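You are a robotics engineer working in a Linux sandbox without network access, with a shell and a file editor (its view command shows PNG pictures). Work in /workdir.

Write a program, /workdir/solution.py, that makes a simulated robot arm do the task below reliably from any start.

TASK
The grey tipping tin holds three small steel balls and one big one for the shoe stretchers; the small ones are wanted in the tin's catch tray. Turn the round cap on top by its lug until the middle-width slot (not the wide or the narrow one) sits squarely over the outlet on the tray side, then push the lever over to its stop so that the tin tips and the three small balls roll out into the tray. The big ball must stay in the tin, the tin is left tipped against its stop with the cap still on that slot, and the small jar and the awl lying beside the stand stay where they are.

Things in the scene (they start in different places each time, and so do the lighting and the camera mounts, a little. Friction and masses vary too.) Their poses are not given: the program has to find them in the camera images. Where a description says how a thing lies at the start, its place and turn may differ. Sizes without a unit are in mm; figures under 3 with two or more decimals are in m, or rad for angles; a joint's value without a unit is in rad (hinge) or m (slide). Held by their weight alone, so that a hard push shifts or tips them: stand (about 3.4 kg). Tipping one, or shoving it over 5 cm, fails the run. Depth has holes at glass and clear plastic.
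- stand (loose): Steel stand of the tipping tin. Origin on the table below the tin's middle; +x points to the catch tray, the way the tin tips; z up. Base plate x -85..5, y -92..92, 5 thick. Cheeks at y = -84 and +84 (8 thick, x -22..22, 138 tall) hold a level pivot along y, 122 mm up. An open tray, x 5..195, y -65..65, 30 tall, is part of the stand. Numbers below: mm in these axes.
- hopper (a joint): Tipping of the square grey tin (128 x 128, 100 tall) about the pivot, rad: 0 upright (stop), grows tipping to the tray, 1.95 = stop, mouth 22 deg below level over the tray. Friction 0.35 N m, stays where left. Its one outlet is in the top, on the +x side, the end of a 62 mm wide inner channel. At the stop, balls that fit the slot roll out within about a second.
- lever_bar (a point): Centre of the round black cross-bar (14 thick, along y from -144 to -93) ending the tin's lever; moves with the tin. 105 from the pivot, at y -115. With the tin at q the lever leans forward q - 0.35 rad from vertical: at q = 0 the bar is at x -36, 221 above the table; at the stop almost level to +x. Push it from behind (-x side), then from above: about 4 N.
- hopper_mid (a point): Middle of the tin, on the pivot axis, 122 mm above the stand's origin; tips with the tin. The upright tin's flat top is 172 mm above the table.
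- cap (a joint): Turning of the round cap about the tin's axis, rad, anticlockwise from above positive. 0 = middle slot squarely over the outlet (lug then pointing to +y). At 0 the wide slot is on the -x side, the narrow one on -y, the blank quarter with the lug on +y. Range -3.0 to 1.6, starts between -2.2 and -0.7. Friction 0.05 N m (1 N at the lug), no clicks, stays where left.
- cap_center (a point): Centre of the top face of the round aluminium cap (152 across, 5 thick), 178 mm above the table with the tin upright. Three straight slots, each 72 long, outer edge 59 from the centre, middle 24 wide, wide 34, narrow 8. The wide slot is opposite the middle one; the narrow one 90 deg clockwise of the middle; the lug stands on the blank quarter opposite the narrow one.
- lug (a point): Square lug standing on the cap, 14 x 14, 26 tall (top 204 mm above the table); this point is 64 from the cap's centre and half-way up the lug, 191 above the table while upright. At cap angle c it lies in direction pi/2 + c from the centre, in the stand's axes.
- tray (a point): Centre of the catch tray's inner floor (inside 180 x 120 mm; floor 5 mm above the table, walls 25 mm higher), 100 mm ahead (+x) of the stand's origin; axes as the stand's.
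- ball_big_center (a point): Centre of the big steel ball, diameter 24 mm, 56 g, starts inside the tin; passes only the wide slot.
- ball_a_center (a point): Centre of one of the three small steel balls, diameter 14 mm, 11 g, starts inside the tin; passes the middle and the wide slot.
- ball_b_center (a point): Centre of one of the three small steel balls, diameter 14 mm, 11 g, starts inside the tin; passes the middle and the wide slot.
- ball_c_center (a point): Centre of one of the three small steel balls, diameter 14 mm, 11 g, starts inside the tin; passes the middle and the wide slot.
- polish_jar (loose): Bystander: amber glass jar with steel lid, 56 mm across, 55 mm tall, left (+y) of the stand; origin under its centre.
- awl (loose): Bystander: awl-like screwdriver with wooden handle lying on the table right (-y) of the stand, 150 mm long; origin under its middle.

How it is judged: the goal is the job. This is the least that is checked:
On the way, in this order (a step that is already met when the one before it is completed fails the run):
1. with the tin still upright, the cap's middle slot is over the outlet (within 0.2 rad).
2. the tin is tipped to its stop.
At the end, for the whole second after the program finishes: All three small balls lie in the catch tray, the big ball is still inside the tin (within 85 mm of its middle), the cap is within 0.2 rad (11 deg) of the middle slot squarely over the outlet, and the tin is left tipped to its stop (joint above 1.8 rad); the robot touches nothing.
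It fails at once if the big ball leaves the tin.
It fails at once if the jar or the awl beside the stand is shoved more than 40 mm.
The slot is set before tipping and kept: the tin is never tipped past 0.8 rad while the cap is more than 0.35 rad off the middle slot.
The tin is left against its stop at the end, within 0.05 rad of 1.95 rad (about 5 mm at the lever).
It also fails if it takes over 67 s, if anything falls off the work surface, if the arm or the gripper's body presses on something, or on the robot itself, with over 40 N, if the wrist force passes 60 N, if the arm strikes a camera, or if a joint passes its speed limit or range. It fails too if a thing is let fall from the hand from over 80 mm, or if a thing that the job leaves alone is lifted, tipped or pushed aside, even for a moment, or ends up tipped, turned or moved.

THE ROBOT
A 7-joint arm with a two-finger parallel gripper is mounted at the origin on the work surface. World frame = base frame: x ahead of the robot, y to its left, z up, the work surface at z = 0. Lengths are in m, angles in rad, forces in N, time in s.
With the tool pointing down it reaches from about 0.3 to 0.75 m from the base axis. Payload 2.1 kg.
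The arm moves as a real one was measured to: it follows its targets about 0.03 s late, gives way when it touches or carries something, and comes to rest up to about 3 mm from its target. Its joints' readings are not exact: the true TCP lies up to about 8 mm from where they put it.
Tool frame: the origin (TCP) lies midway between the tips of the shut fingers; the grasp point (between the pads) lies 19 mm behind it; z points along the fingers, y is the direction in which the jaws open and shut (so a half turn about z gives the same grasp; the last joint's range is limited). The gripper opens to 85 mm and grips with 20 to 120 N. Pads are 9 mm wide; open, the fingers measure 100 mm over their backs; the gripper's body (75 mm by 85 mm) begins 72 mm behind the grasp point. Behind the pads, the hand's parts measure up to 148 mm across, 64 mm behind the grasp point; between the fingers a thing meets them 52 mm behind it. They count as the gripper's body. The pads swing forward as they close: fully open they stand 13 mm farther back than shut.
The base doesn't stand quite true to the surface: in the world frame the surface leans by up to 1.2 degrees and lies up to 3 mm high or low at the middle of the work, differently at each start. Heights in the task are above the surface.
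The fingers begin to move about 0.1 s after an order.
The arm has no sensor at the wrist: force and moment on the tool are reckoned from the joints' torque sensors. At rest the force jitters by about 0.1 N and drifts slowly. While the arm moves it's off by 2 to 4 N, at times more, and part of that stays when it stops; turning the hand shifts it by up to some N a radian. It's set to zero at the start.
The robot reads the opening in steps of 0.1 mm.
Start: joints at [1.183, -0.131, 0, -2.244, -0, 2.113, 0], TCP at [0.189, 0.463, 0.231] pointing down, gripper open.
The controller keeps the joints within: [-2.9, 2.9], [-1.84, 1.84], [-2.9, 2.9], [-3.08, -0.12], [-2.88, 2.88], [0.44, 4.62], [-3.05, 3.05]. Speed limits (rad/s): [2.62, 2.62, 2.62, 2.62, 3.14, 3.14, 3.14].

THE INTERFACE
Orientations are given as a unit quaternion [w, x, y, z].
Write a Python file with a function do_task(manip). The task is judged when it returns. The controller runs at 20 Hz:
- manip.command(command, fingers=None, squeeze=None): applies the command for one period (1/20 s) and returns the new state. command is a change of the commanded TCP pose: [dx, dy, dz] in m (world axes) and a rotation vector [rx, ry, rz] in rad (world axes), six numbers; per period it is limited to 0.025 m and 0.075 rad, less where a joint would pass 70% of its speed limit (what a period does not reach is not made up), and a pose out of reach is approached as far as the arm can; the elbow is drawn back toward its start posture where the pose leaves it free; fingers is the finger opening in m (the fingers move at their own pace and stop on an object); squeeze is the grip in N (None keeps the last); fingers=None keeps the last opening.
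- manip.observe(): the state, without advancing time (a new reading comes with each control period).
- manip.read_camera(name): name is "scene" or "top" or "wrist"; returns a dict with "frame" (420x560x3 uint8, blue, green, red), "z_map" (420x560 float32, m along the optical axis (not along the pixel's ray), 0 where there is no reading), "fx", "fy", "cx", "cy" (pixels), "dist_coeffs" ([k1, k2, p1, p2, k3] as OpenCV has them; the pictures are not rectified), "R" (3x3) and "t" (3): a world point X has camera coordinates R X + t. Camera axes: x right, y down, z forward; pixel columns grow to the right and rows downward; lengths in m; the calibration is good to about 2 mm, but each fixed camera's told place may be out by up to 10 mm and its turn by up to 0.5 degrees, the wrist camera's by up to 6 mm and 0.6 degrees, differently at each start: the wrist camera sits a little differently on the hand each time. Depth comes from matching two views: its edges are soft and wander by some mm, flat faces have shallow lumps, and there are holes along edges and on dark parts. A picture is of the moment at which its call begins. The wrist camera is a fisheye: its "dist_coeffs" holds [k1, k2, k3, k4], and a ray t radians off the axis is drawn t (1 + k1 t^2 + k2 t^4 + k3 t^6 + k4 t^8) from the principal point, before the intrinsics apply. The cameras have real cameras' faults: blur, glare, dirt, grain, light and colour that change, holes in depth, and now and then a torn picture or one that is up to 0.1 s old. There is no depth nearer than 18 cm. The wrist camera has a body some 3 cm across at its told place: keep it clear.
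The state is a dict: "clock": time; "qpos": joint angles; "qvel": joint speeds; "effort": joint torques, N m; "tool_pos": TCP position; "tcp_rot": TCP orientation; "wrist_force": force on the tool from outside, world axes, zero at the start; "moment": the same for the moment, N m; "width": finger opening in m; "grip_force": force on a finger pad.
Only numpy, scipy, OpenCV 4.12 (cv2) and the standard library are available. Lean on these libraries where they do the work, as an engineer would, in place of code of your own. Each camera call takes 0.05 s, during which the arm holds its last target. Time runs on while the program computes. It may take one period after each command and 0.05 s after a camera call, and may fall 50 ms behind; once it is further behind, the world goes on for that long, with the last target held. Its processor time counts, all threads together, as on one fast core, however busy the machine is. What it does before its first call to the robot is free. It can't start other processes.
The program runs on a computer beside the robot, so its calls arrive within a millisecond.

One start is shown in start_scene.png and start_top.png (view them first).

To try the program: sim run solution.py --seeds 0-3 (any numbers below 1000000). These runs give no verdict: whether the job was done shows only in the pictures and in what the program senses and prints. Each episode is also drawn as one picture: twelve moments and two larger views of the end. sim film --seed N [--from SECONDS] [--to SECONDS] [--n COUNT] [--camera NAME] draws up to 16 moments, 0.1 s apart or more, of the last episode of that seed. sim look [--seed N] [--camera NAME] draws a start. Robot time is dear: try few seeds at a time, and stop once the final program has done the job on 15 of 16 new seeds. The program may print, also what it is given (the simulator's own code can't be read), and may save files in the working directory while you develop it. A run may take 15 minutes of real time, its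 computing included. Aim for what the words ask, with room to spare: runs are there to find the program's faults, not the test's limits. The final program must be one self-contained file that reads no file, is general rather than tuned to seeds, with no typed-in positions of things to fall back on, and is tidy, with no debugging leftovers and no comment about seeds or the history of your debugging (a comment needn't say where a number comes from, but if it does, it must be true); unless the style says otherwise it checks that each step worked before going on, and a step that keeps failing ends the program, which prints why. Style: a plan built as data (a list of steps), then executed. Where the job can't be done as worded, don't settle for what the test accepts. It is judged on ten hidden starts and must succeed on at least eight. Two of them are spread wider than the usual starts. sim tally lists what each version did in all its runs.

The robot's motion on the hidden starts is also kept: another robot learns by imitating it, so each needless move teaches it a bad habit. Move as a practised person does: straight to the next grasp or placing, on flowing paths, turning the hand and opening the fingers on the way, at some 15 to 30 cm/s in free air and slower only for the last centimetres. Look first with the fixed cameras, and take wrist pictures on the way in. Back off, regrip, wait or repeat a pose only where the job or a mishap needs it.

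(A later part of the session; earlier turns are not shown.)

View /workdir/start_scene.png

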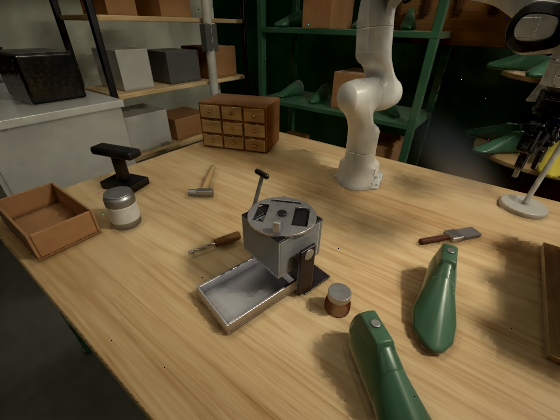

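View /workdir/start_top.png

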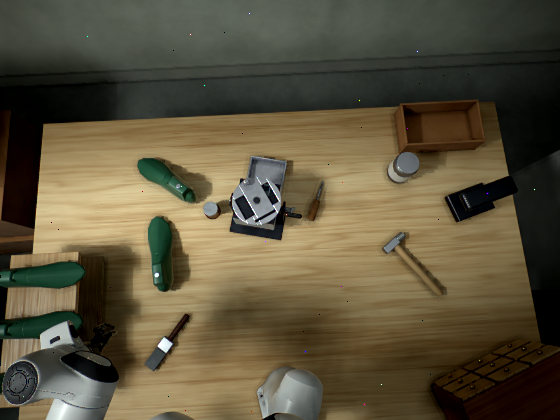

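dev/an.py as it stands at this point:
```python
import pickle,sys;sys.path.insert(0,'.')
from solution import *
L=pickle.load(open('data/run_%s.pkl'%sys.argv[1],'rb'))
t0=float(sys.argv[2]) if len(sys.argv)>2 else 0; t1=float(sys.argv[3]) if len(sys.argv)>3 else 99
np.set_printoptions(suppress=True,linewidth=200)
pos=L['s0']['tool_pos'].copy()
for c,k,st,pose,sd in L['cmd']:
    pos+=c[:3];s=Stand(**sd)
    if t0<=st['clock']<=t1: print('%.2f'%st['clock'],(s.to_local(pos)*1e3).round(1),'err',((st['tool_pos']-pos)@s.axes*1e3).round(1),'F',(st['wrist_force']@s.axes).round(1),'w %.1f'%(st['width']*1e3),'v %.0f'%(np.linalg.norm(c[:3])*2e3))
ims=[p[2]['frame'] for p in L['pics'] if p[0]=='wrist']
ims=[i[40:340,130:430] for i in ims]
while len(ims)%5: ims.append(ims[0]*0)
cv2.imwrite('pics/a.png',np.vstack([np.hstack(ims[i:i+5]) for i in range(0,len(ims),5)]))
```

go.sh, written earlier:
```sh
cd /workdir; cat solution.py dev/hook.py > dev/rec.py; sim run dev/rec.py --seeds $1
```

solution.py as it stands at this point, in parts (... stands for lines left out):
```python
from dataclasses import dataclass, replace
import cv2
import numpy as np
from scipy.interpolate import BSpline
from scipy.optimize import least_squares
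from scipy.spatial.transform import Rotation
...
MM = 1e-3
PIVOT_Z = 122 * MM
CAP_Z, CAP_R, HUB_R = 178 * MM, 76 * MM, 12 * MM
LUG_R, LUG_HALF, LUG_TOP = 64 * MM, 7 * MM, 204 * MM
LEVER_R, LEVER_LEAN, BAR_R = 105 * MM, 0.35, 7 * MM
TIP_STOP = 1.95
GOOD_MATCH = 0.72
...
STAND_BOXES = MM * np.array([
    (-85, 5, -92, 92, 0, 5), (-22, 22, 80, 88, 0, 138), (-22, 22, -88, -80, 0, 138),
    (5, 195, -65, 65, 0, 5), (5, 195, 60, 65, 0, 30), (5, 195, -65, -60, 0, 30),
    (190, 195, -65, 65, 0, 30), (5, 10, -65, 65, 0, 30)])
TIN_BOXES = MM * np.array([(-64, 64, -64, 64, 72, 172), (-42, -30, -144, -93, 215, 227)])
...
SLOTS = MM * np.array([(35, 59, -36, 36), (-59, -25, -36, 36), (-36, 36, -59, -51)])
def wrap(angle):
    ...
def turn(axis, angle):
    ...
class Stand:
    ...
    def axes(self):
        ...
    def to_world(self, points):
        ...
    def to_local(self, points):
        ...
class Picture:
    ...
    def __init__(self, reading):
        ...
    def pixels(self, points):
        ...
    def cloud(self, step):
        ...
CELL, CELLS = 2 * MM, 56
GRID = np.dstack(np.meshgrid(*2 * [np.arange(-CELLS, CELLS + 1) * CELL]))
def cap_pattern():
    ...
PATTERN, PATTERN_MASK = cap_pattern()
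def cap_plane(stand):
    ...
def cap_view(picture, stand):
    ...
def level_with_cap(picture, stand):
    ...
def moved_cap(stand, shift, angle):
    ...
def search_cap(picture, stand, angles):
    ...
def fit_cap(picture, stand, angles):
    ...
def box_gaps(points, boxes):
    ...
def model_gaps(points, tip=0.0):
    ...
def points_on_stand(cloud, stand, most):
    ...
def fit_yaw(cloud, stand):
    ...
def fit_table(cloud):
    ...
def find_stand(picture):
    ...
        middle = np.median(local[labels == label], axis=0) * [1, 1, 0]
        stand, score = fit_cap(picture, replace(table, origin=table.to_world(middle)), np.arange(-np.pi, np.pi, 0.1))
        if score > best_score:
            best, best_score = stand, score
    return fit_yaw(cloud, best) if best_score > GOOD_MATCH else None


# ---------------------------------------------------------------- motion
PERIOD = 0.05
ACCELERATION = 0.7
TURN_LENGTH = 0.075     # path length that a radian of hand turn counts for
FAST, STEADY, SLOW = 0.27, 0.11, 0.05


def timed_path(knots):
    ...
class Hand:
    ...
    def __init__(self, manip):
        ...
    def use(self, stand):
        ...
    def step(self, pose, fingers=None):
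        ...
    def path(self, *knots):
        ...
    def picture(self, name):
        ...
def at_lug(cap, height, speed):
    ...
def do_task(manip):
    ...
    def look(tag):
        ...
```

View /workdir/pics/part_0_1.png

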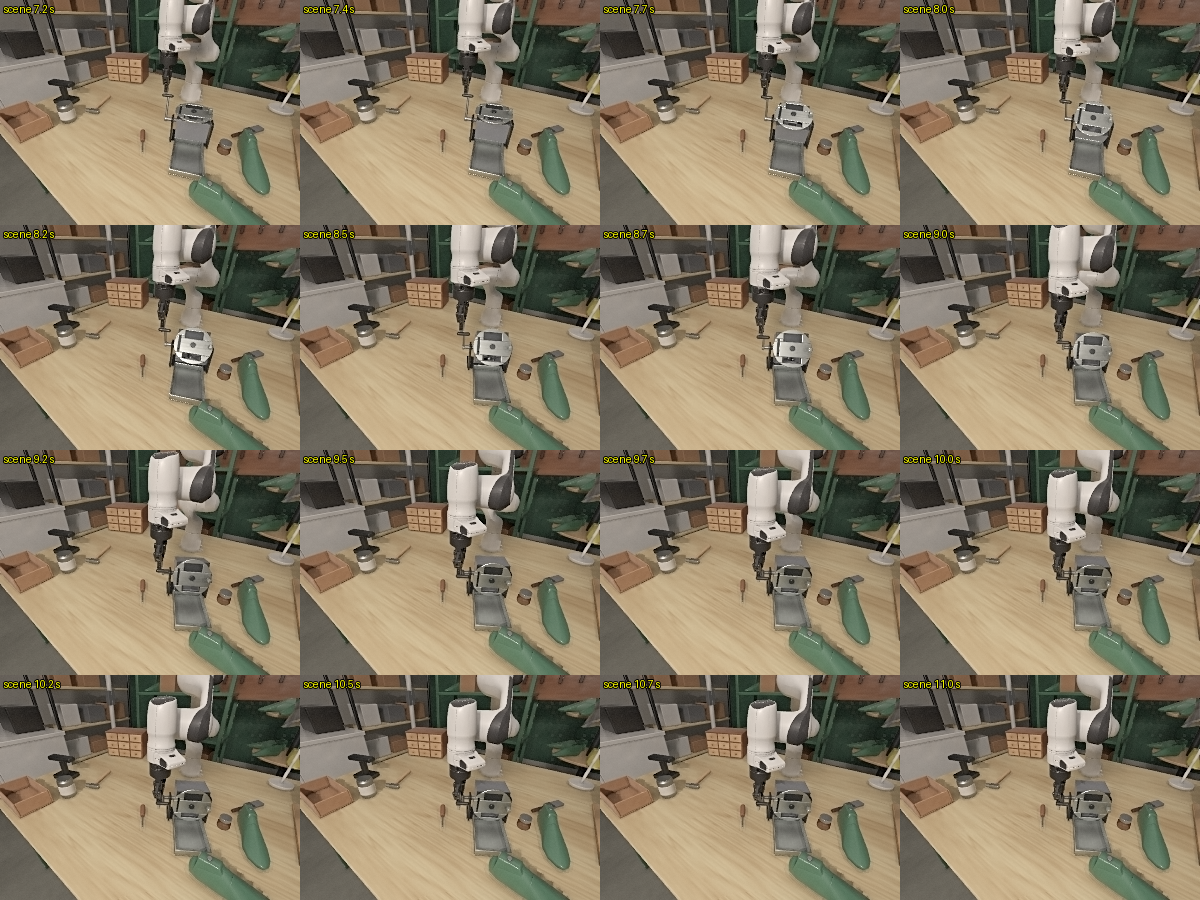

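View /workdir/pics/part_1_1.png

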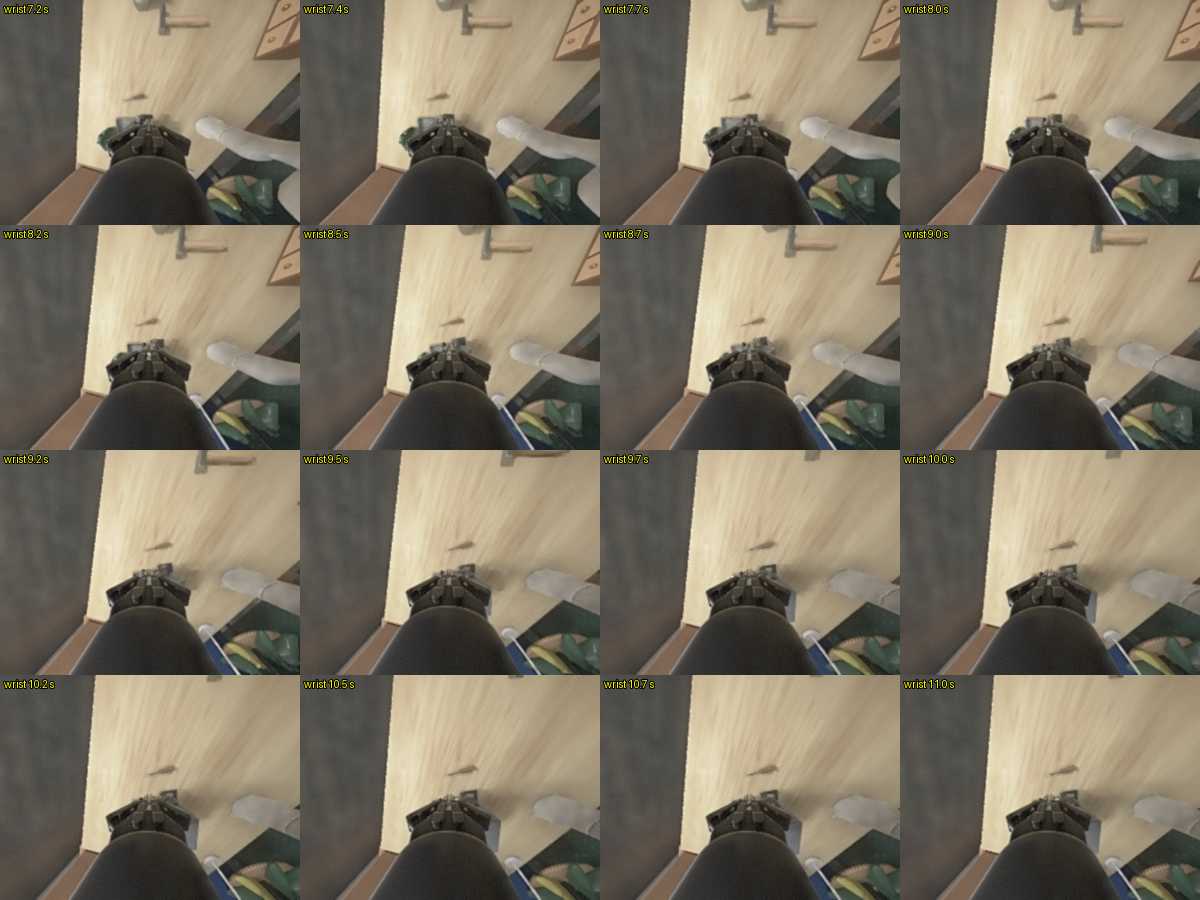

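```bash
cd /workdir; python3 - <<'E'
s=open('solution.py').read()
s=s[:s.index("# ---------------------------------------------------------------- motion")]
s+='''def fit_tip(picture, stand):
    """The stand and the tin's tipping angle from one depth picture, and the share of points they explain."""
    points = points_on_stand(picture.cloud(2), stand, 1500)
    tips = np.arange(0, TIP_STOP + 0.1, 0.15)
    misfit = [np.minimum(abs(model_gaps(points[::3], tip)), 0.02).mean() for tip in tips]
    x = [tips[np.argmin(misfit)], 0, 0, 0, 0]
    for scale in (10 * MM, 4 * MM):
        fit = least_squares(lambda p: model_gaps((points - p[2:]) @ turn("z", p[1]), p[0]), x,
                            loss="arctan", f_scale=scale, x_scale=[10, 10, 1, 1, 1], xtol=1e-3, max_nfev=12)
        x = fit.x
    return replace(stand, origin=stand.to_world(x[2:]), yaw=stand.yaw + x[1]), x[0], np.mean(abs(fit.fun) < 4 * MM)


def fuse_sightings(sightings):
    """The stand's origin from wrist sightings (hand heading, origin seen, uncertainty).

    The camera's mounting error turns with the hand and the stand does not, so sightings
    taken at different headings separate the two.
    """
    terms, values = [np.eye(4)[2:] / (3 * MM)], [np.zeros(2)]
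    for heading, origin, sigma in sightings:
        terms.append(np.hstack([np.eye(2), turn("z", heading)[:2, :2]]) / sigma)
        values.append(origin[:2] / sigma)
    solution = np.linalg.lstsq(np.vstack(terms), np.concatenate(values), rcond=None)[0]
    return np.append(solution[:2], np.median([origin[2] for _, origin, _ in sightings]))


# ---------------------------------------------------------------- motion
PERIOD = 0.05
ACCELERATION = 0.6
TURN_RATE = 1.25
TURN_LENGTH = 0.06      # path length that a radian of hand turn counts for
FAST, STEADY, SLOW = 0.26, 0.10, 0.05


class StepFailed(Exception):
    """A step did not do its part; the message says why."""


def timed_path(knots):
    """A pose (x, y, z, heading) per period on the smooth curve guided by knots (x, y, z, heading, speed)."""
    knots = np.array(knots, float)
    degree = min(2, len(knots) - 1)
    breaks = np.r_[[0] * degree, np.linspace(0, 1, len(knots) - degree + 1), [1] * degree]
    curve = BSpline(breaks, knots, degree)(np.linspace(0, 1, 600))
    steps = np.diff(curve[:, :4], axis=0)
    length = np.maximum(np.linalg.norm(steps[:, :3], axis=1), abs(steps[:, 3]) * TURN_LENGTH) + 1e-9
    bend = np.linalg.norm(np.diff(steps[:, :3] / length[:, None], axis=0), axis=1) / length[1:]
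    limit = np.minimum.reduce([curve[1:-1, 4], np.sqrt(ACCELERATION / (bend + 1e-6)),
                               TURN_RATE * length[1:] / (abs(steps[1:, 3]) + 1e-12)])
    squared = np.r_[0, limit ** 2, 0]
    gain = 2 * ACCELERATION * np.r_[0, np.cumsum(length)]
    rising = np.minimum.accumulate(squared - gain) + gain
    falling = np.minimum.accumulate((squared + gain)[::-1])[::-1] - gain
    speed = np.sqrt(np.maximum(np.minimum(rising, falling), 1e-12))
    clock = np.r_[0, np.cumsum(2 * length / (speed[1:] + speed[:-1]))]
    ticks = np.linspace(0, clock[-1], int(np.ceil(clock[-1] / PERIOD)) + 1)[1:]
    return np.column_stack([np.interp(ticks, clock, column) for column in curve[:, :4].T])


class Hand:
    """Steers the downward-pointing hand by poses (x, y, z, heading) in the stand's axes."""

    def __init__(self, manip):
        self.manip = manip
        self.state = manip.observe()
        self.position = np.array(self.state["tool_pos"], float)
        self.rotation = Rotation.from_quat(self.state["tcp_rot"], scalar_first=True)
        self.stand = None
        self.pose = None
        self.carry = np.zeros(3)
        self.velocity = np.zeros(3)

    @property
    def force(self):
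        return np.asarray(self.state["wrist_force"]) @ self.stand.axes

    def use(self, stand):
        """Steer by a new estimate of the stand; the change is blended into the motion."""
        if self.stand is None:
            x_axis = self.rotation.as_matrix()[:, 0]
            self.pose = np.append(stand.to_local(self.position), np.arctan2(x_axis[1], x_axis[0]) - stand.yaw)
        else:
            self.carry += self.stand.to_world(self.pose[:3]) - stand.to_world(self.pose[:3])
        self.stand = stand

    def step(self, pose, fingers=None):
        self.carry -= np.clip(0.25 * self.carry, -2.5 * MM, 2.5 * MM)
        position = self.stand.to_world(pose[:3]) + self.carry
        rotation = Rotation.from_matrix(self.stand.axes @ turn("z", pose[3]) @ turn("x", np.pi))
        change = np.r_[position - self.position, (rotation * self.rotation.inv()).as_rotvec()]
        self.state = self.manip.command(change, fingers=fingers, squeeze=20)
        self.position, self.rotation, self.pose = position, rotation, np.array(pose)
        self.velocity = change[:3] / PERIOD

    def follow(self, knots, fingers=None, most_force=20.0):
        """Move along the knots, yielding the share of the way done after each period."""
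        path = timed_path([(*self.pose, knots[0][4]), *knots])
        rest_force = self.force
        for done, pose in enumerate(path, 1):
            self.step(pose, fingers(pose) if callable(fingers) else fingers)
            if np.linalg.norm(self.force - rest_force) > most_force:
                raise StepFailed("the hand met something in its way")
            yield done / len(path)

    def move(self, knots, fingers=None, most_force=20.0):
        for _ in self.follow(knots, fingers, most_force):
            pass

    def picture(self, name):
        return Picture(self.manip.read_camera(name))


# ---------------------------------------------------------------- the job
LUG_Z = LUG_TOP - 15 * MM       # fingertip height while they straddle the lug
CLEAR_Z = 0.245                 # fingertip height that clears the lug and the lever
OPEN_GAP, LUG_GAP, PUSH_GAP = 36 * MM, 16 * MM, 6 * MM
LUG_PLAY = 0.025                # rad by which the cap trails the fingers
CAP_TOLERANCE = 0.06
PUSH_Y = -131 * MM              # on the bar's outer half, clear of the lever's rod
PUSH_HEADING = np.pi / 2        # jaws across the bar, camera on the side away from the tin
FINGER_BACK = PUSH_GAP / 2 + 7.5 * MM
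GIVE = 3 * MM                   # how far the arm gives way under the lever's load
HANDOVER = 1.25                 # tipping angle at which the push changes from behind to above
STOP_FORCE = 6.0


def at_lug(cap, height, speed):
    bearing = np.pi / 2 + cap
    return LUG_R * np.cos(bearing), LUG_R * np.sin(bearing), height, bearing, speed


def at_bar(tip, ahead, above, speed):
    """A knot at an offset (mm) from the lever's bar with the tin at the given tipping angle."""
    lean = tip - LEVER_LEAN
    return (LEVER_R * np.sin(lean) + ahead, PUSH_Y, PIVOT_Z + LEVER_R * np.cos(lean) + above, PUSH_HEADING, speed)


class Job:
    def __init__(self, manip):
        self.hand = Hand(manip)
        self.sightings = []
        self.tip = 0.0

    def find(self):
        seen = [find_stand(self.hand.picture(name)) for name in ("top", "scene")]
        seen = [stand for stand in seen if stand is not None]
        if not seen:
            raise StepFailed("neither fixed camera shows the slotted cap")
        first, last = seen[0], seen[-1]
        self.hand.use(replace(first, origin=(first.origin + last.origin) / 2,
                              yaw=first.yaw + wrap(last.yaw - first.yaw) / 2,
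                              cap=first.cap + wrap(last.cap - first.cap) / 2))
        print([(s.origin.round(4), round(s.yaw, 3), round(s.cap, 3)) for s in seen])

    def sight_cap(self, expected):
        hand = self.hand
        seen, score = fit_cap(hand.picture("wrist"), replace(hand.stand, cap=expected), (-0.1, 0, 0.1))
        print("  see", round(hand.state["clock"], 2), hand.pose.round(3), seen.origin.round(4), round(seen.cap, 3), round(score, 2), end=" ")
        if score < GOOD_MATCH:
            return False
        sigma = 0.5 * MM + 0.02 * np.hypot(*hand.velocity[:2])
        self.sightings.append((hand.pose[3] + seen.yaw, seen.origin, sigma))
        hand.use(replace(seen, origin=fuse_sightings(self.sightings)))
        print(hand.stand.origin.round(4))
        return True

    def straddle(self):
        hand, cap = self.hand, self.hand.stand.cap
        over = at_lug(cap, 0.275, FAST)
        halfway = (*(hand.pose[:2] + over[:2]) / 2, over[2], (hand.pose[3] + over[3]) / 2, FAST)
        looks = [0.255, 0.23]
        for done in hand.follow([halfway, over, at_lug(cap, 0.23, STEADY), at_lug(cap, 0.21, SLOW), at_lug(cap, LUG_Z, SLOW)], OPEN_GAP):
            if looks and done > 0.4 and hand.pose[2] < looks[0]:
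                looks.pop(0)
                self.sight_cap(cap)
        hand.step(hand.pose, LUG_GAP)
        self.sight_cap(cap)

    def turn_cap(self):
        hand = self.hand
        looks = [0.65]
        for done in hand.follow([at_lug(c, LUG_Z, STEADY) for c in np.linspace(hand.pose[3] - np.pi / 2, LUG_PLAY, 20)[1:]], LUG_GAP):
            if looks and done > looks[0]:
                looks.pop(0)
                self.sight_cap(hand.pose[3] - np.pi / 2)
        hand.step(hand.pose)
        self.sight_cap(0.0)

    def push(self):
        hand = self.hand
        x, y, _, heading = hand.pose
        behind = -BAR_R - FINGER_BACK + GIVE
        knots = [(x, y, 0.21, heading, STEADY), (x, y, CLEAR_Z, heading, FAST), (-0.08, -0.06, CLEAR_Z, PUSH_HEADING, FAST),
                 at_bar(0, behind - 35 * MM, -14 * MM, FAST), at_bar(0, behind - 12 * MM, -14 * MM, SLOW)]
        for tip in np.linspace(0, HANDOVER, 13):
            depth = np.interp(tip, [0, LEVER_LEAN, HANDOVER], [14 * MM, 11.5 * MM, 16 * MM])
            knots.append(at_bar(tip, behind, -depth, np.interp(tip, [0, 0.3], [SLOW, STEADY])))
        knots += [at_bar(HANDOVER, behind - 7 * MM, -12 * MM, STEADY), at_bar(HANDOVER, behind - 9 * MM, 22 * MM, STEADY),
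                  at_bar(HANDOVER, -8 * MM, 20 * MM, STEADY)]
        for tip in np.linspace(HANDOVER, TIP_STOP, 8):
            knots.append(at_bar(tip, np.interp(tip, [HANDOVER, TIP_STOP], [-3 * MM, 1 * MM]), BAR_R - GIVE, np.interp(tip, [1.6, TIP_STOP], [0.08, 0.04])))
        knots.append(at_bar(TIP_STOP, 1 * MM, BAR_R - GIVE - 18 * MM, 0.03))
        load = []
        for _ in hand.follow(knots, lambda pose: OPEN_GAP if pose[1] > 0.04 else PUSH_GAP):
            if hand.pose[2] < 0.16:
                load.append(hand.force[2])
                if hand.pose[2] < 0.135 and load[-1] > np.median(load[:8]) + STOP_FORCE:
                    break
        print("stop", hand.pose.round(4), hand.stand.to_local(hand.state["tool_pos"]).round(4), np.round(load, 1))
        x, y, _, heading = hand.pose
        hand.move([(x, y, 0.2, heading, FAST), (x, y, 0.25, heading, FAST), (x, -0.04, 0.26, heading, FAST)], most_force=40)


def do_task(manip):
    job = Job(manip)
    job.find()
    job.straddle()
    job.turn_cap()
    job.push()
    hand = job.hand
    for i in range(2):
        for n in ("scene", "wrist"):
            s, q, share = fit_tip(hand.picture(n), hand.stand)
            print(n, s.origin.round(4), round(s.yaw, 3), round(q, 3), round(share, 2))
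        for j in range(5):
            hand.step(hand.pose)
'''
open('solution.py','w').write(s)
E
bash dev/go.sh 1-2
```

```text
seed 1: ran (14.62 s, 0.23 s of it while the program computed)
  peaks (forces smoothed over 0.04 s; joint_speed as a share of its limit): {'wrist_N': 11.18, 'joint_speed': 0.41}
  printed:
    [(array([ 0.4602,  0.2009, -0.0042]), np.float64(0.372), np.float64(-2.011)), (array([ 0.4691,  0.1847, -0.0062]), np.float64(0.371), np.float64(-2.003))]
      see 2.48 [ 0.058 -0.027  0.251 -0.436] [ 0.4692  0.1782 -0.0033] -2.015 0.92 [ 0.4692  0.1782 -0.0033]
      see 2.73 [ 0.058 -0.027  0.228 -0.436] [ 0.469   0.1782 -0.0033] -2.017 0.92 [ 0.4691  0.1782 -0.0033]
      see 3.52 [ 0.058 -0.027  0.189 -0.436] [ 0.4691  0.1785 -0.0033] -2.009 0.89 [ 0.4691  0.1784 -0.0033]
      see 4.78 [0.037 0.052 0.189 0.946] [ 0.4697  0.1845 -0.0037] -0.761 0.93 [ 0.4665  0.181  -0.0033]
      see 5.47 [-0.002  0.064  0.189  1.596] [ 0.4673  0.1868 -0.004 ] 0.01 0.97 [ 0.4656  0.182  -0.0033]
    stop [ 0.1058 -0.131   0.1241  1.5708] [ 0.1044 -0.1314  0.1275] [ 4.2  4.3  4.   2.8  2.1  3.   3.3  4.1  3.6  3.8  2.   3.3 13.5]
    scene [ 0.4686  0.1847 -0.0067] 0.366 1.941 0.82
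    wrist [ 0.466   0.1862 -0.0029] 0.361 1.957 0.84
    scene [ 0.4683  0.1845 -0.0065] 0.368 1.946 0.82
    wrist [ 0.466   0.1862 -0.0028] 0.361 1.959 0.84
    log 2559
seed 2: ran (14.59 s, 0.24 s of it while the program computed)
  peaks (forces smoothed over 0.04 s; joint_speed as a share of its limit): {'wrist_N': 10.36, 'joint_speed': 0.4}
  printed:
    [(array([ 0.5247, -0.1052,  0.004 ]), np.float64(-0.242), np.float64(-0.747)), (array([ 0.5115, -0.1017, -0.0108]), np.float64(-0.234), np.float64(-0.768))]
      see 3.29 [0.044 0.047 0.254 0.814] [ 0.5165 -0.1064 -0.0057] -0.754 0.91 [ 0.5165 -0.1064 -0.0057]
      see 3.59 [0.044 0.047 0.228 0.813] [ 0.5168 -0.1067 -0.0059] -0.755 0.9 [ 0.5167 -0.1067 -0.0058]
      see 4.39 [0.044 0.047 0.189 0.813] [ 0.5171 -0.1072 -0.0064] -0.751 0.85 [ 0.5169 -0.1069 -0.0059]
      see 4.99 [0.012 0.063 0.189 1.383] [ 0.5143 -0.1058 -0.0066] -0.271 0.79 [ 0.5156 -0.1085 -0.0062]
      see 5.34 [-0.002  0.064  0.189  1.596] [ 0.512  -0.1052 -0.0068] -0.035 0.82 [ 0.5126 -0.1115 -0.0064]
    stop [ 0.1058 -0.131   0.122   1.5708] [ 0.1052 -0.1306  0.1264] [3.  3.  4.  2.9 2.1 3.1 2.6 2.4 3.1 2.1 3.  2.8 2.5 9.5]
    scene [ 0.5121 -0.1022 -0.0112] -0.236 1.956 0.84
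    wrist [ 0.5112 -0.1049 -0.0048] -0.257 1.966 0.81
    scene [ 0.512  -0.102  -0.0103] -0.235 1.958 0.85
    wrist [ 0.5104 -0.1048 -0.0045] -0.264 1.966 0.8
    log 8846
seed 1 drawn, picture: /workdir/pics/film_11_1.png
seed 2 drawn, picture: /workdir/pics/film_11_2.png
2 run
```

View /workdir/pics/film_11_2.png

```bash
cd /workdir; python3 dev/an.py 8846 5.2 12; cat > dev/ends.py <<'E'
import pickle,sys;sys.path.insert(0,'.')
from solution import *
rows=[]
for name in sys.argv[1:]:
    L=pickle.load(open('data/run_%s.pkl'%name,'rb'));s=Stand(**L['cmd'][-1][4]);row=[]
    for n in('wrist','scene','top'):
        p=Picture(L['end_'+n]);u,v=p.pixels(s.to_world(np.array([[.09,0,.03]])))[0].astype(int);h=55 if n!='scene' else 70
        row.append(cv2.resize((255*(p.frame[v-h:v+h,u-h:u+h]/255)**.7).astype('u1'),(400,400),interpolation=cv2.INTER_CUBIC))
        if n=='wrist':
            Z=s.to_local(p.cloud(1))[v-h:v+h,u-h:u+h,2];C=cv2.applyColorMap(np.nan_to_num(np.clip((Z+.005)/.04*255,0,255)).astype('u1'),cv2.COLORMAP_TURBO);C[np.isnan(Z)]=255
            row.append(cv2.resize(C,(400,400),interpolation=cv2.INTER_NEAREST))
    rows.append(np.hstack(row))
cv2.imwrite('pics/b.png',np.vstack(rows))
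E
python3 dev/ends.py 2559 8846
```

View /workdir/pics/b.png

View /workdir/pics/a.png

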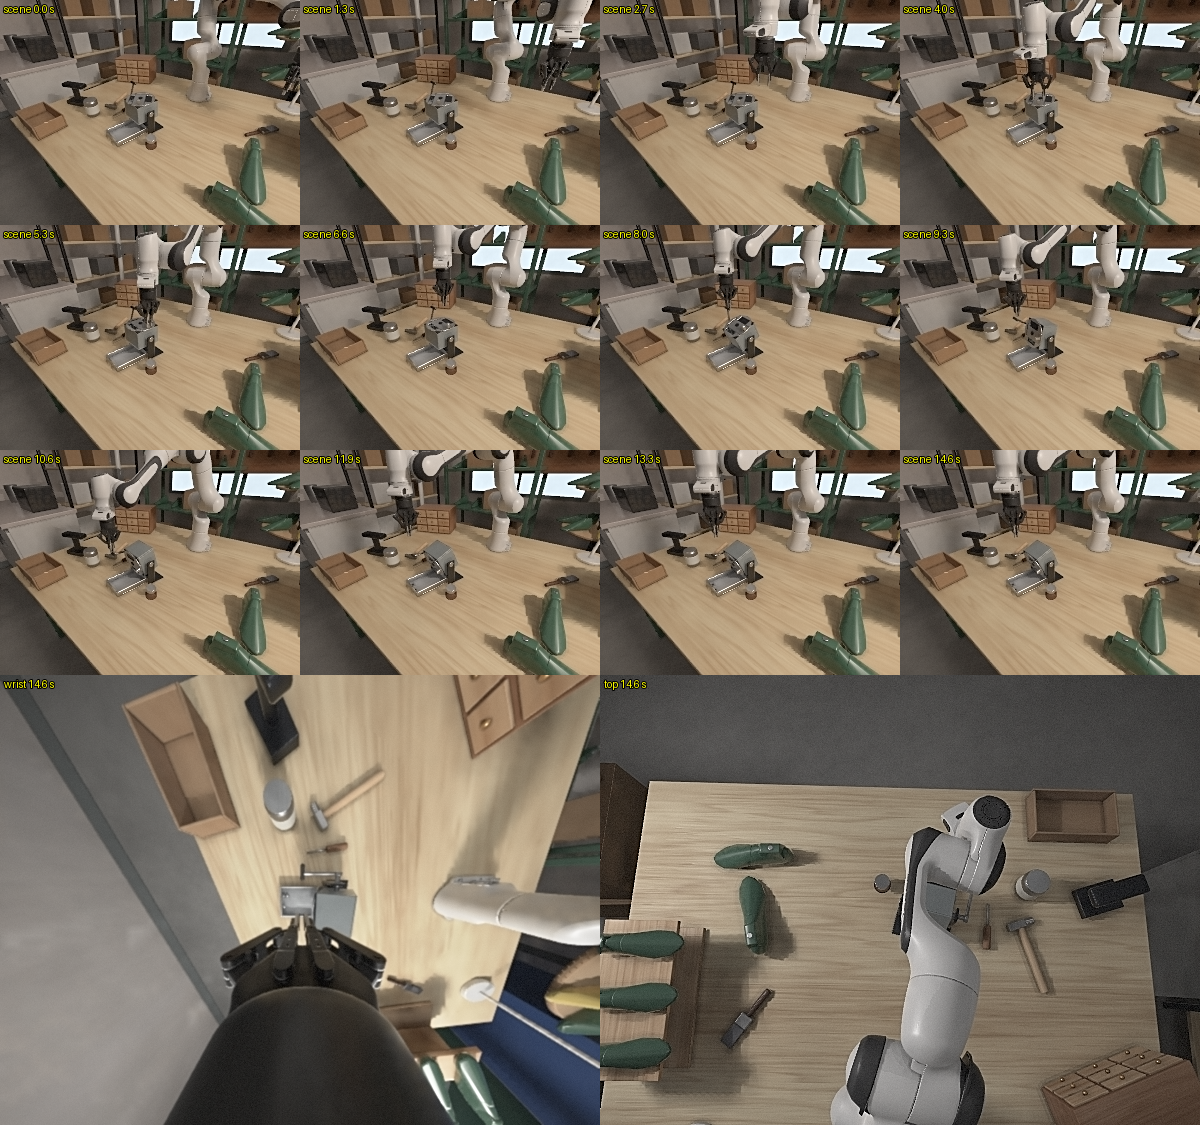

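```text
5.24 [ -0.6  64.6 189.1] err [3.3 2.2 0.3] F [0.5 0.1 0.3] w 16.0 v 4
5.29 [ -1.4  64.4 189.1] err [1.1 2.2 0.5] F [ 0.5  1.3 -0.8] w 16.0 v 2
5.34 [ -1.4  64.3 189. ] err [-0.2  1.8  0.6] F [0.2 0.2 0.2] w 16.0 v 0
5.44 [  0.1  67.  190.4] err [ 0.5  1.4 -0.5] F [-0.8  0.6  0.6] w 16.0 v 3
5.49 [ -0.3  66.2 192.2] err [ 1.2  1.5 -2. ] F [-0.7  0.1  0.4] w 16.0 v 4
5.54 [ -0.6  65.7 195.8] err [ 1.7  1.3 -4.5] F [-0.8 -0.  -0.8] w 21.9 v 7
5.59 [ -0.9  65.2 200.7] err [ 2.   1.2 -6.4] F [-0.6  0.1 -2.4] w 29.4 v 10
5.64 [ -1.   64.9 206.1] err [ 2.   1.1 -6.6] F [ 0.   0.3 -1.3] w 35.6 v 11
5.69 [ -1.2  64.7 212.1] err [ 2.   1.2 -5.5] F [ 0.6 -0.5 -0.8] w 36.0 v 12
5.74 [ -1.3  64.5 218.7] err [ 1.8  1.2 -4.3] F [ 0.9 -1.2 -0.4] w 36.0 v 13
5.79 [ -1.4  64.4 224.4] err [ 1.4  1.2 -2.5] F [-0.2  0.2  0.6] w 36.0 v 12
5.84 [ -1.5  64.2 228.7] err [ 1.2  1.3 -0.4] F [-0.1 -1.1  0.8] w 36.0 v 9
5.89 [ -2.3  63.  232. ] err [1.5 2.  0.7] F [0.2 0.3 0.7] w 36.0 v 7
5.94 [ -4.   60.3 235.2] err [ 2.5  3.5 -0. ] F [0.1 1.6 0.6] w 36.0 v 9
5.99 [ -6.7  55.9 237.9] err [ 3.9  5.1 -1.4] F [ 0.5  1.6 -0.3] w 36.0 v 12
6.04 [-10.5  49.9 240.2] err [ 5.4  6.3 -2.2] F [ 1.2  2.5 -1.5] w 36.0 v 15
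6.09 [-15.1  42.6 242. ] err [ 6.4  7.  -2.1] F [ 2.   2.9 -1.1] w 36.0 v 18
6.14 [-20.6  33.9 243.4] err [ 6.9  7.1 -1.2] F [ 2.7  1.1 -0.3] w 36.0 v 21
6.19 [-26.9  24.  244.3] err [7.  7.1 0. ] F [ 1.3 -0.   0.2] w 36.0 v 24
6.24 [-33.7  13.2 244.8] err [6.7 6.8 1.1] F [ 3.1  0.3 -0.8] w 30.0 v 26
6.29 [-40.6   2.3 245. ] err [5.9 6.1 1.6] F [ 3.1 -1.1 -0.1] w 22.6 v 26
6.34 [-47.4  -8.7 244.8] err [4.9 5.6 1.6] F [ 0.1  0.  -0.5] w 15.1 v 26
6.39 [-53.9 -19.8 244.4] err [3.9 5.5 1.5] F [ 0.3  1.  -0.8] w 7.6 v 26
6.44 [-60.1 -31.  243.4] err [3.6 5.9 1.6] F [-0.2 -0.8  0.5] w 6.0 v 26
6.49 [-65.9 -42.5 242. ] err [3.5 6.4 1.9] F [ 0.3 -1.1 -1.4] w 6.0 v 26
6.54 [-71.2 -54.1 240.1] err [3.2 6.7 2.3] F [1.2 1.1 1.5] w 6.0 v 26
6.59 [-75.8 -65.8 237.3] err [2.6 6.7 2.8] F [-0.1  1.  -0.1] w 6.0 v 26
6.64 [-79.5 -77.4 233.7] err [1.7 6.4 3.5] F [-0.2  1.9  1.2] w 6.0 v 25
6.69 [-81.8 -87.9 229.6] err [0.4 5.2 3.9] F [ 1.  -1.3 -0.7] w 6.0 v 23
6.74 [-82.9 -97.5 224.8] err [-1.1  4.2  4.4] F [1.3 0.5 0.6] w 6.0 v 22
6.79 [ -83.3 -106.4  219.9] err [-2.   4.   4.5] F [ 0.3 -0.7 -0.1] w 6.0 v 20
6.84 [ -83.1 -114.1  215.8] err [-2.3  3.5  3.6] F [ 0.1 -0.7  0.3] w 6.0 v 17
6.89 [ -82.3 -120.5  212.3] err [-2.3  2.7  2.1] F [0.3 0.1 0.3] w 6.0 v 15
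6.94 [ -80.9 -125.4  209.7] err [-2.5  1.7  0.5] F [-0.9  0.  -0.8] w 6.0 v 12
6.99 [ -78.9 -128.8  207.8] err [-2.6  0.7 -0.7] F [-0.2 -0.7  0.4] w 6.0 v 9
7.04 [ -76.4 -130.5  206.9] err [-2.5 -0.2 -1.3] F [-0.8 -0.8  0. ] w 6.0 v 6
7.09 [ -73.4 -131.   206.6] err [-2.7 -0.9 -1.1] F [-1.2 -2.2 -0.6] w 6.0 v 6
7.14 [ -69.  -131.   206.6] err [-3.4 -0.9 -0.4] F [-1.   0.4 -0.1] w 6.0 v 9
7.19 [ -64.4 -131.   206.6] err [-3.4 -0.2  0.6] F [-2.6 -0.3  1.2] w 6.0 v 9
7.24 [ -61.  -131.   206.6] err [-2.1  0.7  1. ] F [-2.1 -0.5  0.1] w 6.0 v 7
7.29 [ -58.2 -131.   206.6] err [-0.9  1.2  0.7] F [-1.  -0.8  0.4] w 6.0 v 6
7.34 [ -55.7 -131.   206.6] err [-0.4  1.1 -0.1] F [-1.2  0.7 -0.9] w 6.0 v 5
7.39 [ -53.2 -131.   206.8] err [-0.5  0.6 -0.8] F [-0.3  1.4 -1.2] w 6.0 v 5
7.44 [ -50.7 -131.   207.1] err [-1.6  0.4 -1.2] F [-5.4  1.2  4.1] w 6.0 v 5
7.49 [ -48.1 -131.   207.7] err [-4.1  0.5 -1.3] F [-4.5  0.8 -3.1] w 6.0 v 5
7.54 [ -45.4 -131.   208.6] err [-5.3  0.5 -1.6] F [-5.9 -0.4 -0.8] w 6.0 v 6
7.59 [ -42.6 -131.   209.6] err [-5.5  0.4 -1.6] F [-4.5 -0.  -0.8] w 6.0 v 6
7.64 [ -39.5 -131.   210.6] err [-5.3  0.4 -1.4] F [-5.2 -0.7 -1.6] w 6.0 v 7
7.69 [ -36.1 -131.   211.6] err [-5.2  0.4 -1.4] F [-4.8 -1.4 -1.9] w 6.0 v 7
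7.74 [ -32.5 -131.   212.6] err [-5.3  0.4 -1.3] F [-3.5 -0.6 -1.7] w 6.0 v 8
7.79 [ -28.5 -131.   213.5] err [-5.4  0.3 -1.2] F [-4.9  0.6 -2.1] w 6.0 v 8
7.84 [ -24.1 -131.   214.3] err [-5.6  0.3 -1.1] F [-4.2 -0.6 -1.4] w 6.0 v 9
7.89 [ -19.5 -131.   214.8] err [-5.9  0.3 -1. ] F [-3.8 -0.8 -0.6] w 6.0 v 9
7.94 [ -14.6 -131.   215.1] err [-6.1  0.2 -0.7] F [-4.2 -1.6  0.5] w 6.0 v 10
7.99 [  -9.6 -131.   214.9] err [-6.   0.2 -0.2] F [-3.8 -1.2  1. ] w 6.0 v 10
8.04 [  -4.7 -131.   214.4] err [-5.7  0.2  0.4] F [-3.5  0.6  1. ] w 6.0 v 10
8.09 [   0.2 -131.   213.6] err [-5.3  0.1  1. ] F [-4.5 -0.2  3.3] w 6.0 v 10
8.14 [   5.1 -131.   212.6] err [-4.9  0.1  1.6] F [-4.7 -0.8  3.2] w 6.0 v 10
8.19 [   9.9 -131.   211.3] err [-4.6  0.   2.1] F [-3.7 -0.7  3.1] w 6.0 v 10
8.24 [  14.6 -131.   209.8] err [-4.4  0.   2.6] F [-4.7 -0.7  3.1] w 6.0 v 10
8.29 [  19.2 -131.   208.1] err [-4.4  0.   2.7] F [-3.4 -0.5  3.1] w 6.0 v 10
8.34 [  23.8 -131.   206.2] err [-4.6  0.   2.6] F [-3.1 -1.1  2.7] w 6.0 v 10
8.39 [  28.3 -131.   204.1] err [-4.8  0.1  2.5] F [-2.7 -0.9  3.5] w 6.0 v 10
8.44 [  32.7 -131.   201.8] err [-5.   0.1  2.4] F [-0.8 -0.1  2.3] w 6.0 v 10
8.49 [  37.  -131.   199.3] err [-4.9  0.1  2.6] F [-1.6 -1.8  2.6] w 6.0 v 10
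8.54 [  41.1 -131.   196.6] err [-4.7  0.1  2.8] F [-3.2 -1.8  2.1] w 6.0 v 10
8.59 [  45.2 -131.   193.7] err [-4.6  0.1  3. ] F [-2.6 -1.4  1.9] w 6.0 v 10
8.64 [  49.1 -131.   190.6] err [-4.5  0.1  3.1] F [-2.3 -2.2  3.4] w 6.0 v 10
8.69 [  52.8 -131.   187.4] err [-4.5  0.2  3.1] F [-3.  -1.3  2.8] w 6.0 v 10
8.74 [  56.4 -131.   184. ] err [-4.4  0.2  3.1] F [-1.9 -1.1  2.2] w 6.0 v 10
8.79 [  59.9 -131.   180.5] err [-4.3  0.2  3.1] F [-0.7 -2.3  2.4] w 6.0 v 10
8.84 [  63. -131.  177.] err [-4.   0.2  2.9] F [-1.6 -0.2  3.9] w 6.0 v 9
8.89 [  65.  -131.   174.5] err [-3.   0.1  1.9] F [-0.8 -0.1  2.1] w 6.0 v 6
8.94 [  65.9 -131.   173. ] err [-1.7  0.1  0.4] F [-0.2  0.2  0.3] w 6.0 v 3
8.99 [  65.5 -131.   172.7] err [-0.2  0.1 -1.1] F [-0.3  0.4  1.4] w 6.0 v 1
9.04 [  63.9 -131.   173.5] err [ 1.3  0.1 -2.2] F [ 0.2  0.  -0.8] w 6.0 v 4
9.09 [  62.4 -131.   175.8] err [ 2.6 -0.  -3.3] F [ 0.7  0.6 -0.6] w 6.0 v 6
9.14 [  61.2 -131.   179.9] err [ 3.4 -0.1 -4.7] F [ 0.6 -2.5 -2.1] w 6.0 v 9
9.19 [  60.4 -131.   184.8] err [ 3.3  0.1 -5.1] F [ 0.3 -2.  -2.1] w 6.0 v 10
9.24 [  59.9 -131.   189.8] err [ 2.4  0.4 -4.3] F [ 1.  -0.9 -2.9] w 6.0 v 10
9.29 [  59.6 -131.   194.7] err [ 1.4  0.6 -2.9] F [ 0.4 -1.3 -0.9] w 6.0 v 10
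9.34 [  59.8 -131.   199.7] err [ 0.7  0.8 -1.8] F [ 0.6  0.1 -0.1] w 6.0 v 10
9.39 [  60.7 -131.   204.2] err [-0.1  0.9 -1.1] F [-0.8 -1.  -0.7] w 6.0 v 9
9.44 [  62.4 -131.   207. ] err [-0.7  0.9  0.2] F [-0.3 -1.6  0.5] w 6.0 v 6
9.49 [  64.6 -131.   208.2] err [-1.4  1.   1.6] F [-0.8 -1.8  0.8] w 6.0 v 5
9.54 [  67.7 -131.   208.1] err [-2.5  1.2  2.9] F [-1.9 -2.5  0.9] w 6.0 v 6
9.59 [  71.5 -131.   206.6] err [-3.3  1.2  3.6] F [-1.7 -0.7  1.7] w 6.0 v 8
9.64 [  74.5 -131.   203.9] err [-2.8  1.2  3.8] F [ 0.4 -0.4  2.5] w 6.0 v 8
9.69 [  76.5 -131.   199.9] err [-2.   1.2  3.6] F [ 0.2 -0.5  1. ] w 6.0 v 9
9.74 [  78.  -131.   195.7] err [-0.9  1.   2.6] F [ 1.2 -0.1  0. ] w 6.0 v 9
9.79 [  79.6 -131.   191.9] err [-0.1  0.8  1.7] F [0.3 1.4 4.1] w 6.0 v 8
9.84 [  81.6 -131.   188.4] err [0.2 0.9 2.3] F [ 0.4 -0.4  3.8] w 6.0 v 8
9.89 [  83.9 -131.   185.2] err [-0.6  0.8  3.3] F [-0.1 -0.5  2.3] w 6.0 v 8
9.94 [  86.3 -131.   182. ] err [-1.5  0.8  4.5] F [-0.8 -0.6  2.7] w 6.0 v 8
9.99 [  88.5 -131.   178.7] err [-1.9  0.8  5.3] F [ 0.3 -0.9  4.2] w 6.0 v 8
10.04 [  90.6 -131.   175.4] err [-1.9  0.8  5.3] F [-0.6  0.2  4.8] w 6.0 v 8
10.09 [  92.5 -131.   171.9] err [-1.5  0.7  4.7] F [1.2 0.1 2.6] w 6.0 v 8
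10.14 [  94.4 -131.   168.4] err [-1.1  0.7  4. ] F [ 0.7 -0.4  2.4] w 6.0 v 8
10.19 [  96.1 -131.   164.8] err [-0.9  0.7  3.5] F [ 0.7 -0.7  2.9] w 6.0 v 8
10.24 [  97.6 -131.   161.2] err [-0.8  0.6  3.3] F [ 0.3 -1.5  2.7] w 6.0 v 8
10.29 [  99.1 -131.   157.7] err [-0.9  0.6  3.4] F [ 0.3 -0.4  3. ] w 6.0 v 8
10.34 [ 100.3 -131.   154.2] err [-1.   0.6  3.5] F [-0.1  0.7  3. ] w 6.0 v 7
10.39 [ 101.4 -131.   150.8] err [-1.   0.6  3.6] F [-0.8 -0.4  4. ] w 6.0 v 7
10.44 [ 102.3 -131.   147.5] err [-1.1  0.6  3.6] F [ 0.9 -0.5  2.9] w 6.0 v 7
10.49 [ 103.1 -131.   144.3] err [-1.   0.6  3.3] F [-1.2 -1.7  2.1] w 6.0 v 6
10.54 [ 103.7 -131.   141.3] err [-1.   0.5  3. ] F [-0.5 -0.9  3.1] w 6.0 v 6
10.59 [ 104.3 -131.   138.5] err [-0.9  0.5  2.8] F [-0.1 -1.   2.6] w 6.0 v 6
10.64 [ 104.7 -131.   135.8] err [-0.9  0.5  2.7] F [ 0.3 -0.3  2.4] w 6.0 v 6
10.69 [ 105.1 -131.   133.2] err [-0.9  0.5  2.6] F [0.7 0.9 3.1] w 6.0 v 5
10.74 [ 105.3 -131.   130.7] err [-0.9  0.5  2.7] F [ 0.5 -0.1  2.1] w 6.0 v 5
10.79 [ 105.5 -131.   128.4] err [-0.8  0.5  2.7] F [-0.5 -0.5  3. ] w 6.0 v 5
10.84 [ 105.7 -131.   126.2] err [-0.8  0.5  2.8] F [-0.9 -2.   2.8] w 6.0 v 4
10.89 [ 105.8 -131.   124.1] err [-0.8  0.5  2.9] F [-0.6 -1.7  2.5] w 6.0 v 4
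10.94 [ 105.8 -131.   122. ] err [-0.6  0.4  4.3] F [-3.9 -1.3  9.5] w 6.0 v 4
10.99 [ 105.8 -131.   122.7] err [-0.6  0.5  3.8] F [-2.5 -1.7  7.4] w 6.0 v 1
11.04 [ 105.8 -131.   124.8] err [-0.6  0.5  1.8] F [-2.3 -1.8  5.4] w 6.0 v 4
11.09 [ 105.8 -131.   128.4] err [-0.6  0.5 -1.2] F [-0.7 -1.7  0.8] w 6.0 v 7
11.14 [ 105.8 -131.   133.3] err [ 0.1  0.4 -4.9] F [ 0.1 -1.  -2.4] w 6.0 v 10
11.19 [ 105.8 -131.   139.7] err [ 1.7  0.4 -7.6] F [ 0.1 -1.6 -2.4] w 6.0 v 13
11.24 [ 105.8 -131.   147.4] err [ 2.5  0.4 -9. ] F [-0.3 -0.4 -2.1] w 6.0 v 16
11.29 [ 105.8 -131.   156.6] err [ 2.6  0.5 -8.9] F [ 1.3  0.  -1.5] w 6.0 v 18
11.34 [ 105.8 -131.   167.2] err [ 2.4  0.6 -8.1] F [ 1.1 -1.1 -2.3] w 6.0 v 21
11.39 [ 105.8 -131.   179.1] err [ 2.1  0.6 -7.2] F [-0.3 -0.5 -1. ] w 6.0 v 24
11.44 [ 105.8 -131.   190.6] err [ 1.8  0.6 -5.6] F [-0.7 -1.8 -1.5] w 6.0 v 23
11.49 [ 105.8 -131.   200.7] err [ 1.5  0.6 -3.2] F [ 1.5 -1.6 -1.1] w 6.0 v 20
11.54 [ 105.8 -131.   209.4] err [ 1.1  0.7 -1.2] F [-0.7 -1.2  0. ] w 6.0 v 17
11.59 [ 105.8 -131.   216.7] err [ 0.9  0.9 -0.2] F [ 0.3  0.9 -0.9] w 6.0 v 15
11.64 [ 105.8 -131.   222.6] err [ 0.9  0.9 -0.2] F [ 0.4 -0.5 -0.5] w 6.0 v 12
11.69 [ 105.8 -130.8  227.2] err [ 1.   0.7 -0.7] F [ 1.3 -1.7 -0.3] w 6.0 v 9
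11.74 [ 105.8 -129.4  231.3] err [ 1.3 -0.4 -1.8] F [ 1.5 -0.7 -0.4] w 6.0 v 9
11.79 [ 105.8 -126.4  235.5] err [ 1.5 -2.2 -3.1] F [ 2.4 -1.5  0.3] w 6.0 v 10
11.84 [ 105.8 -121.5  239.6] err [ 1.7 -4.1 -3.9] F [ 1.5 -1.8 -1.5] w 6.0 v 13
11.89 [ 105.8 -114.7  243.5] err [ 1.9 -5.6 -3.7] F [ 0.6 -2.6 -0.7] w 6.0 v 16
11.94 [ 105.8 -106.1  247. ] err [ 1.9 -6.2 -2.7] F [ 1.  -3.3 -0.3] w 6.0 v 19
11.99 [105.8 -95.9 250.3] err [ 1.9 -6.1 -1.5] F [ 1.1 -1.9  1.1] w 6.0 v 21
```

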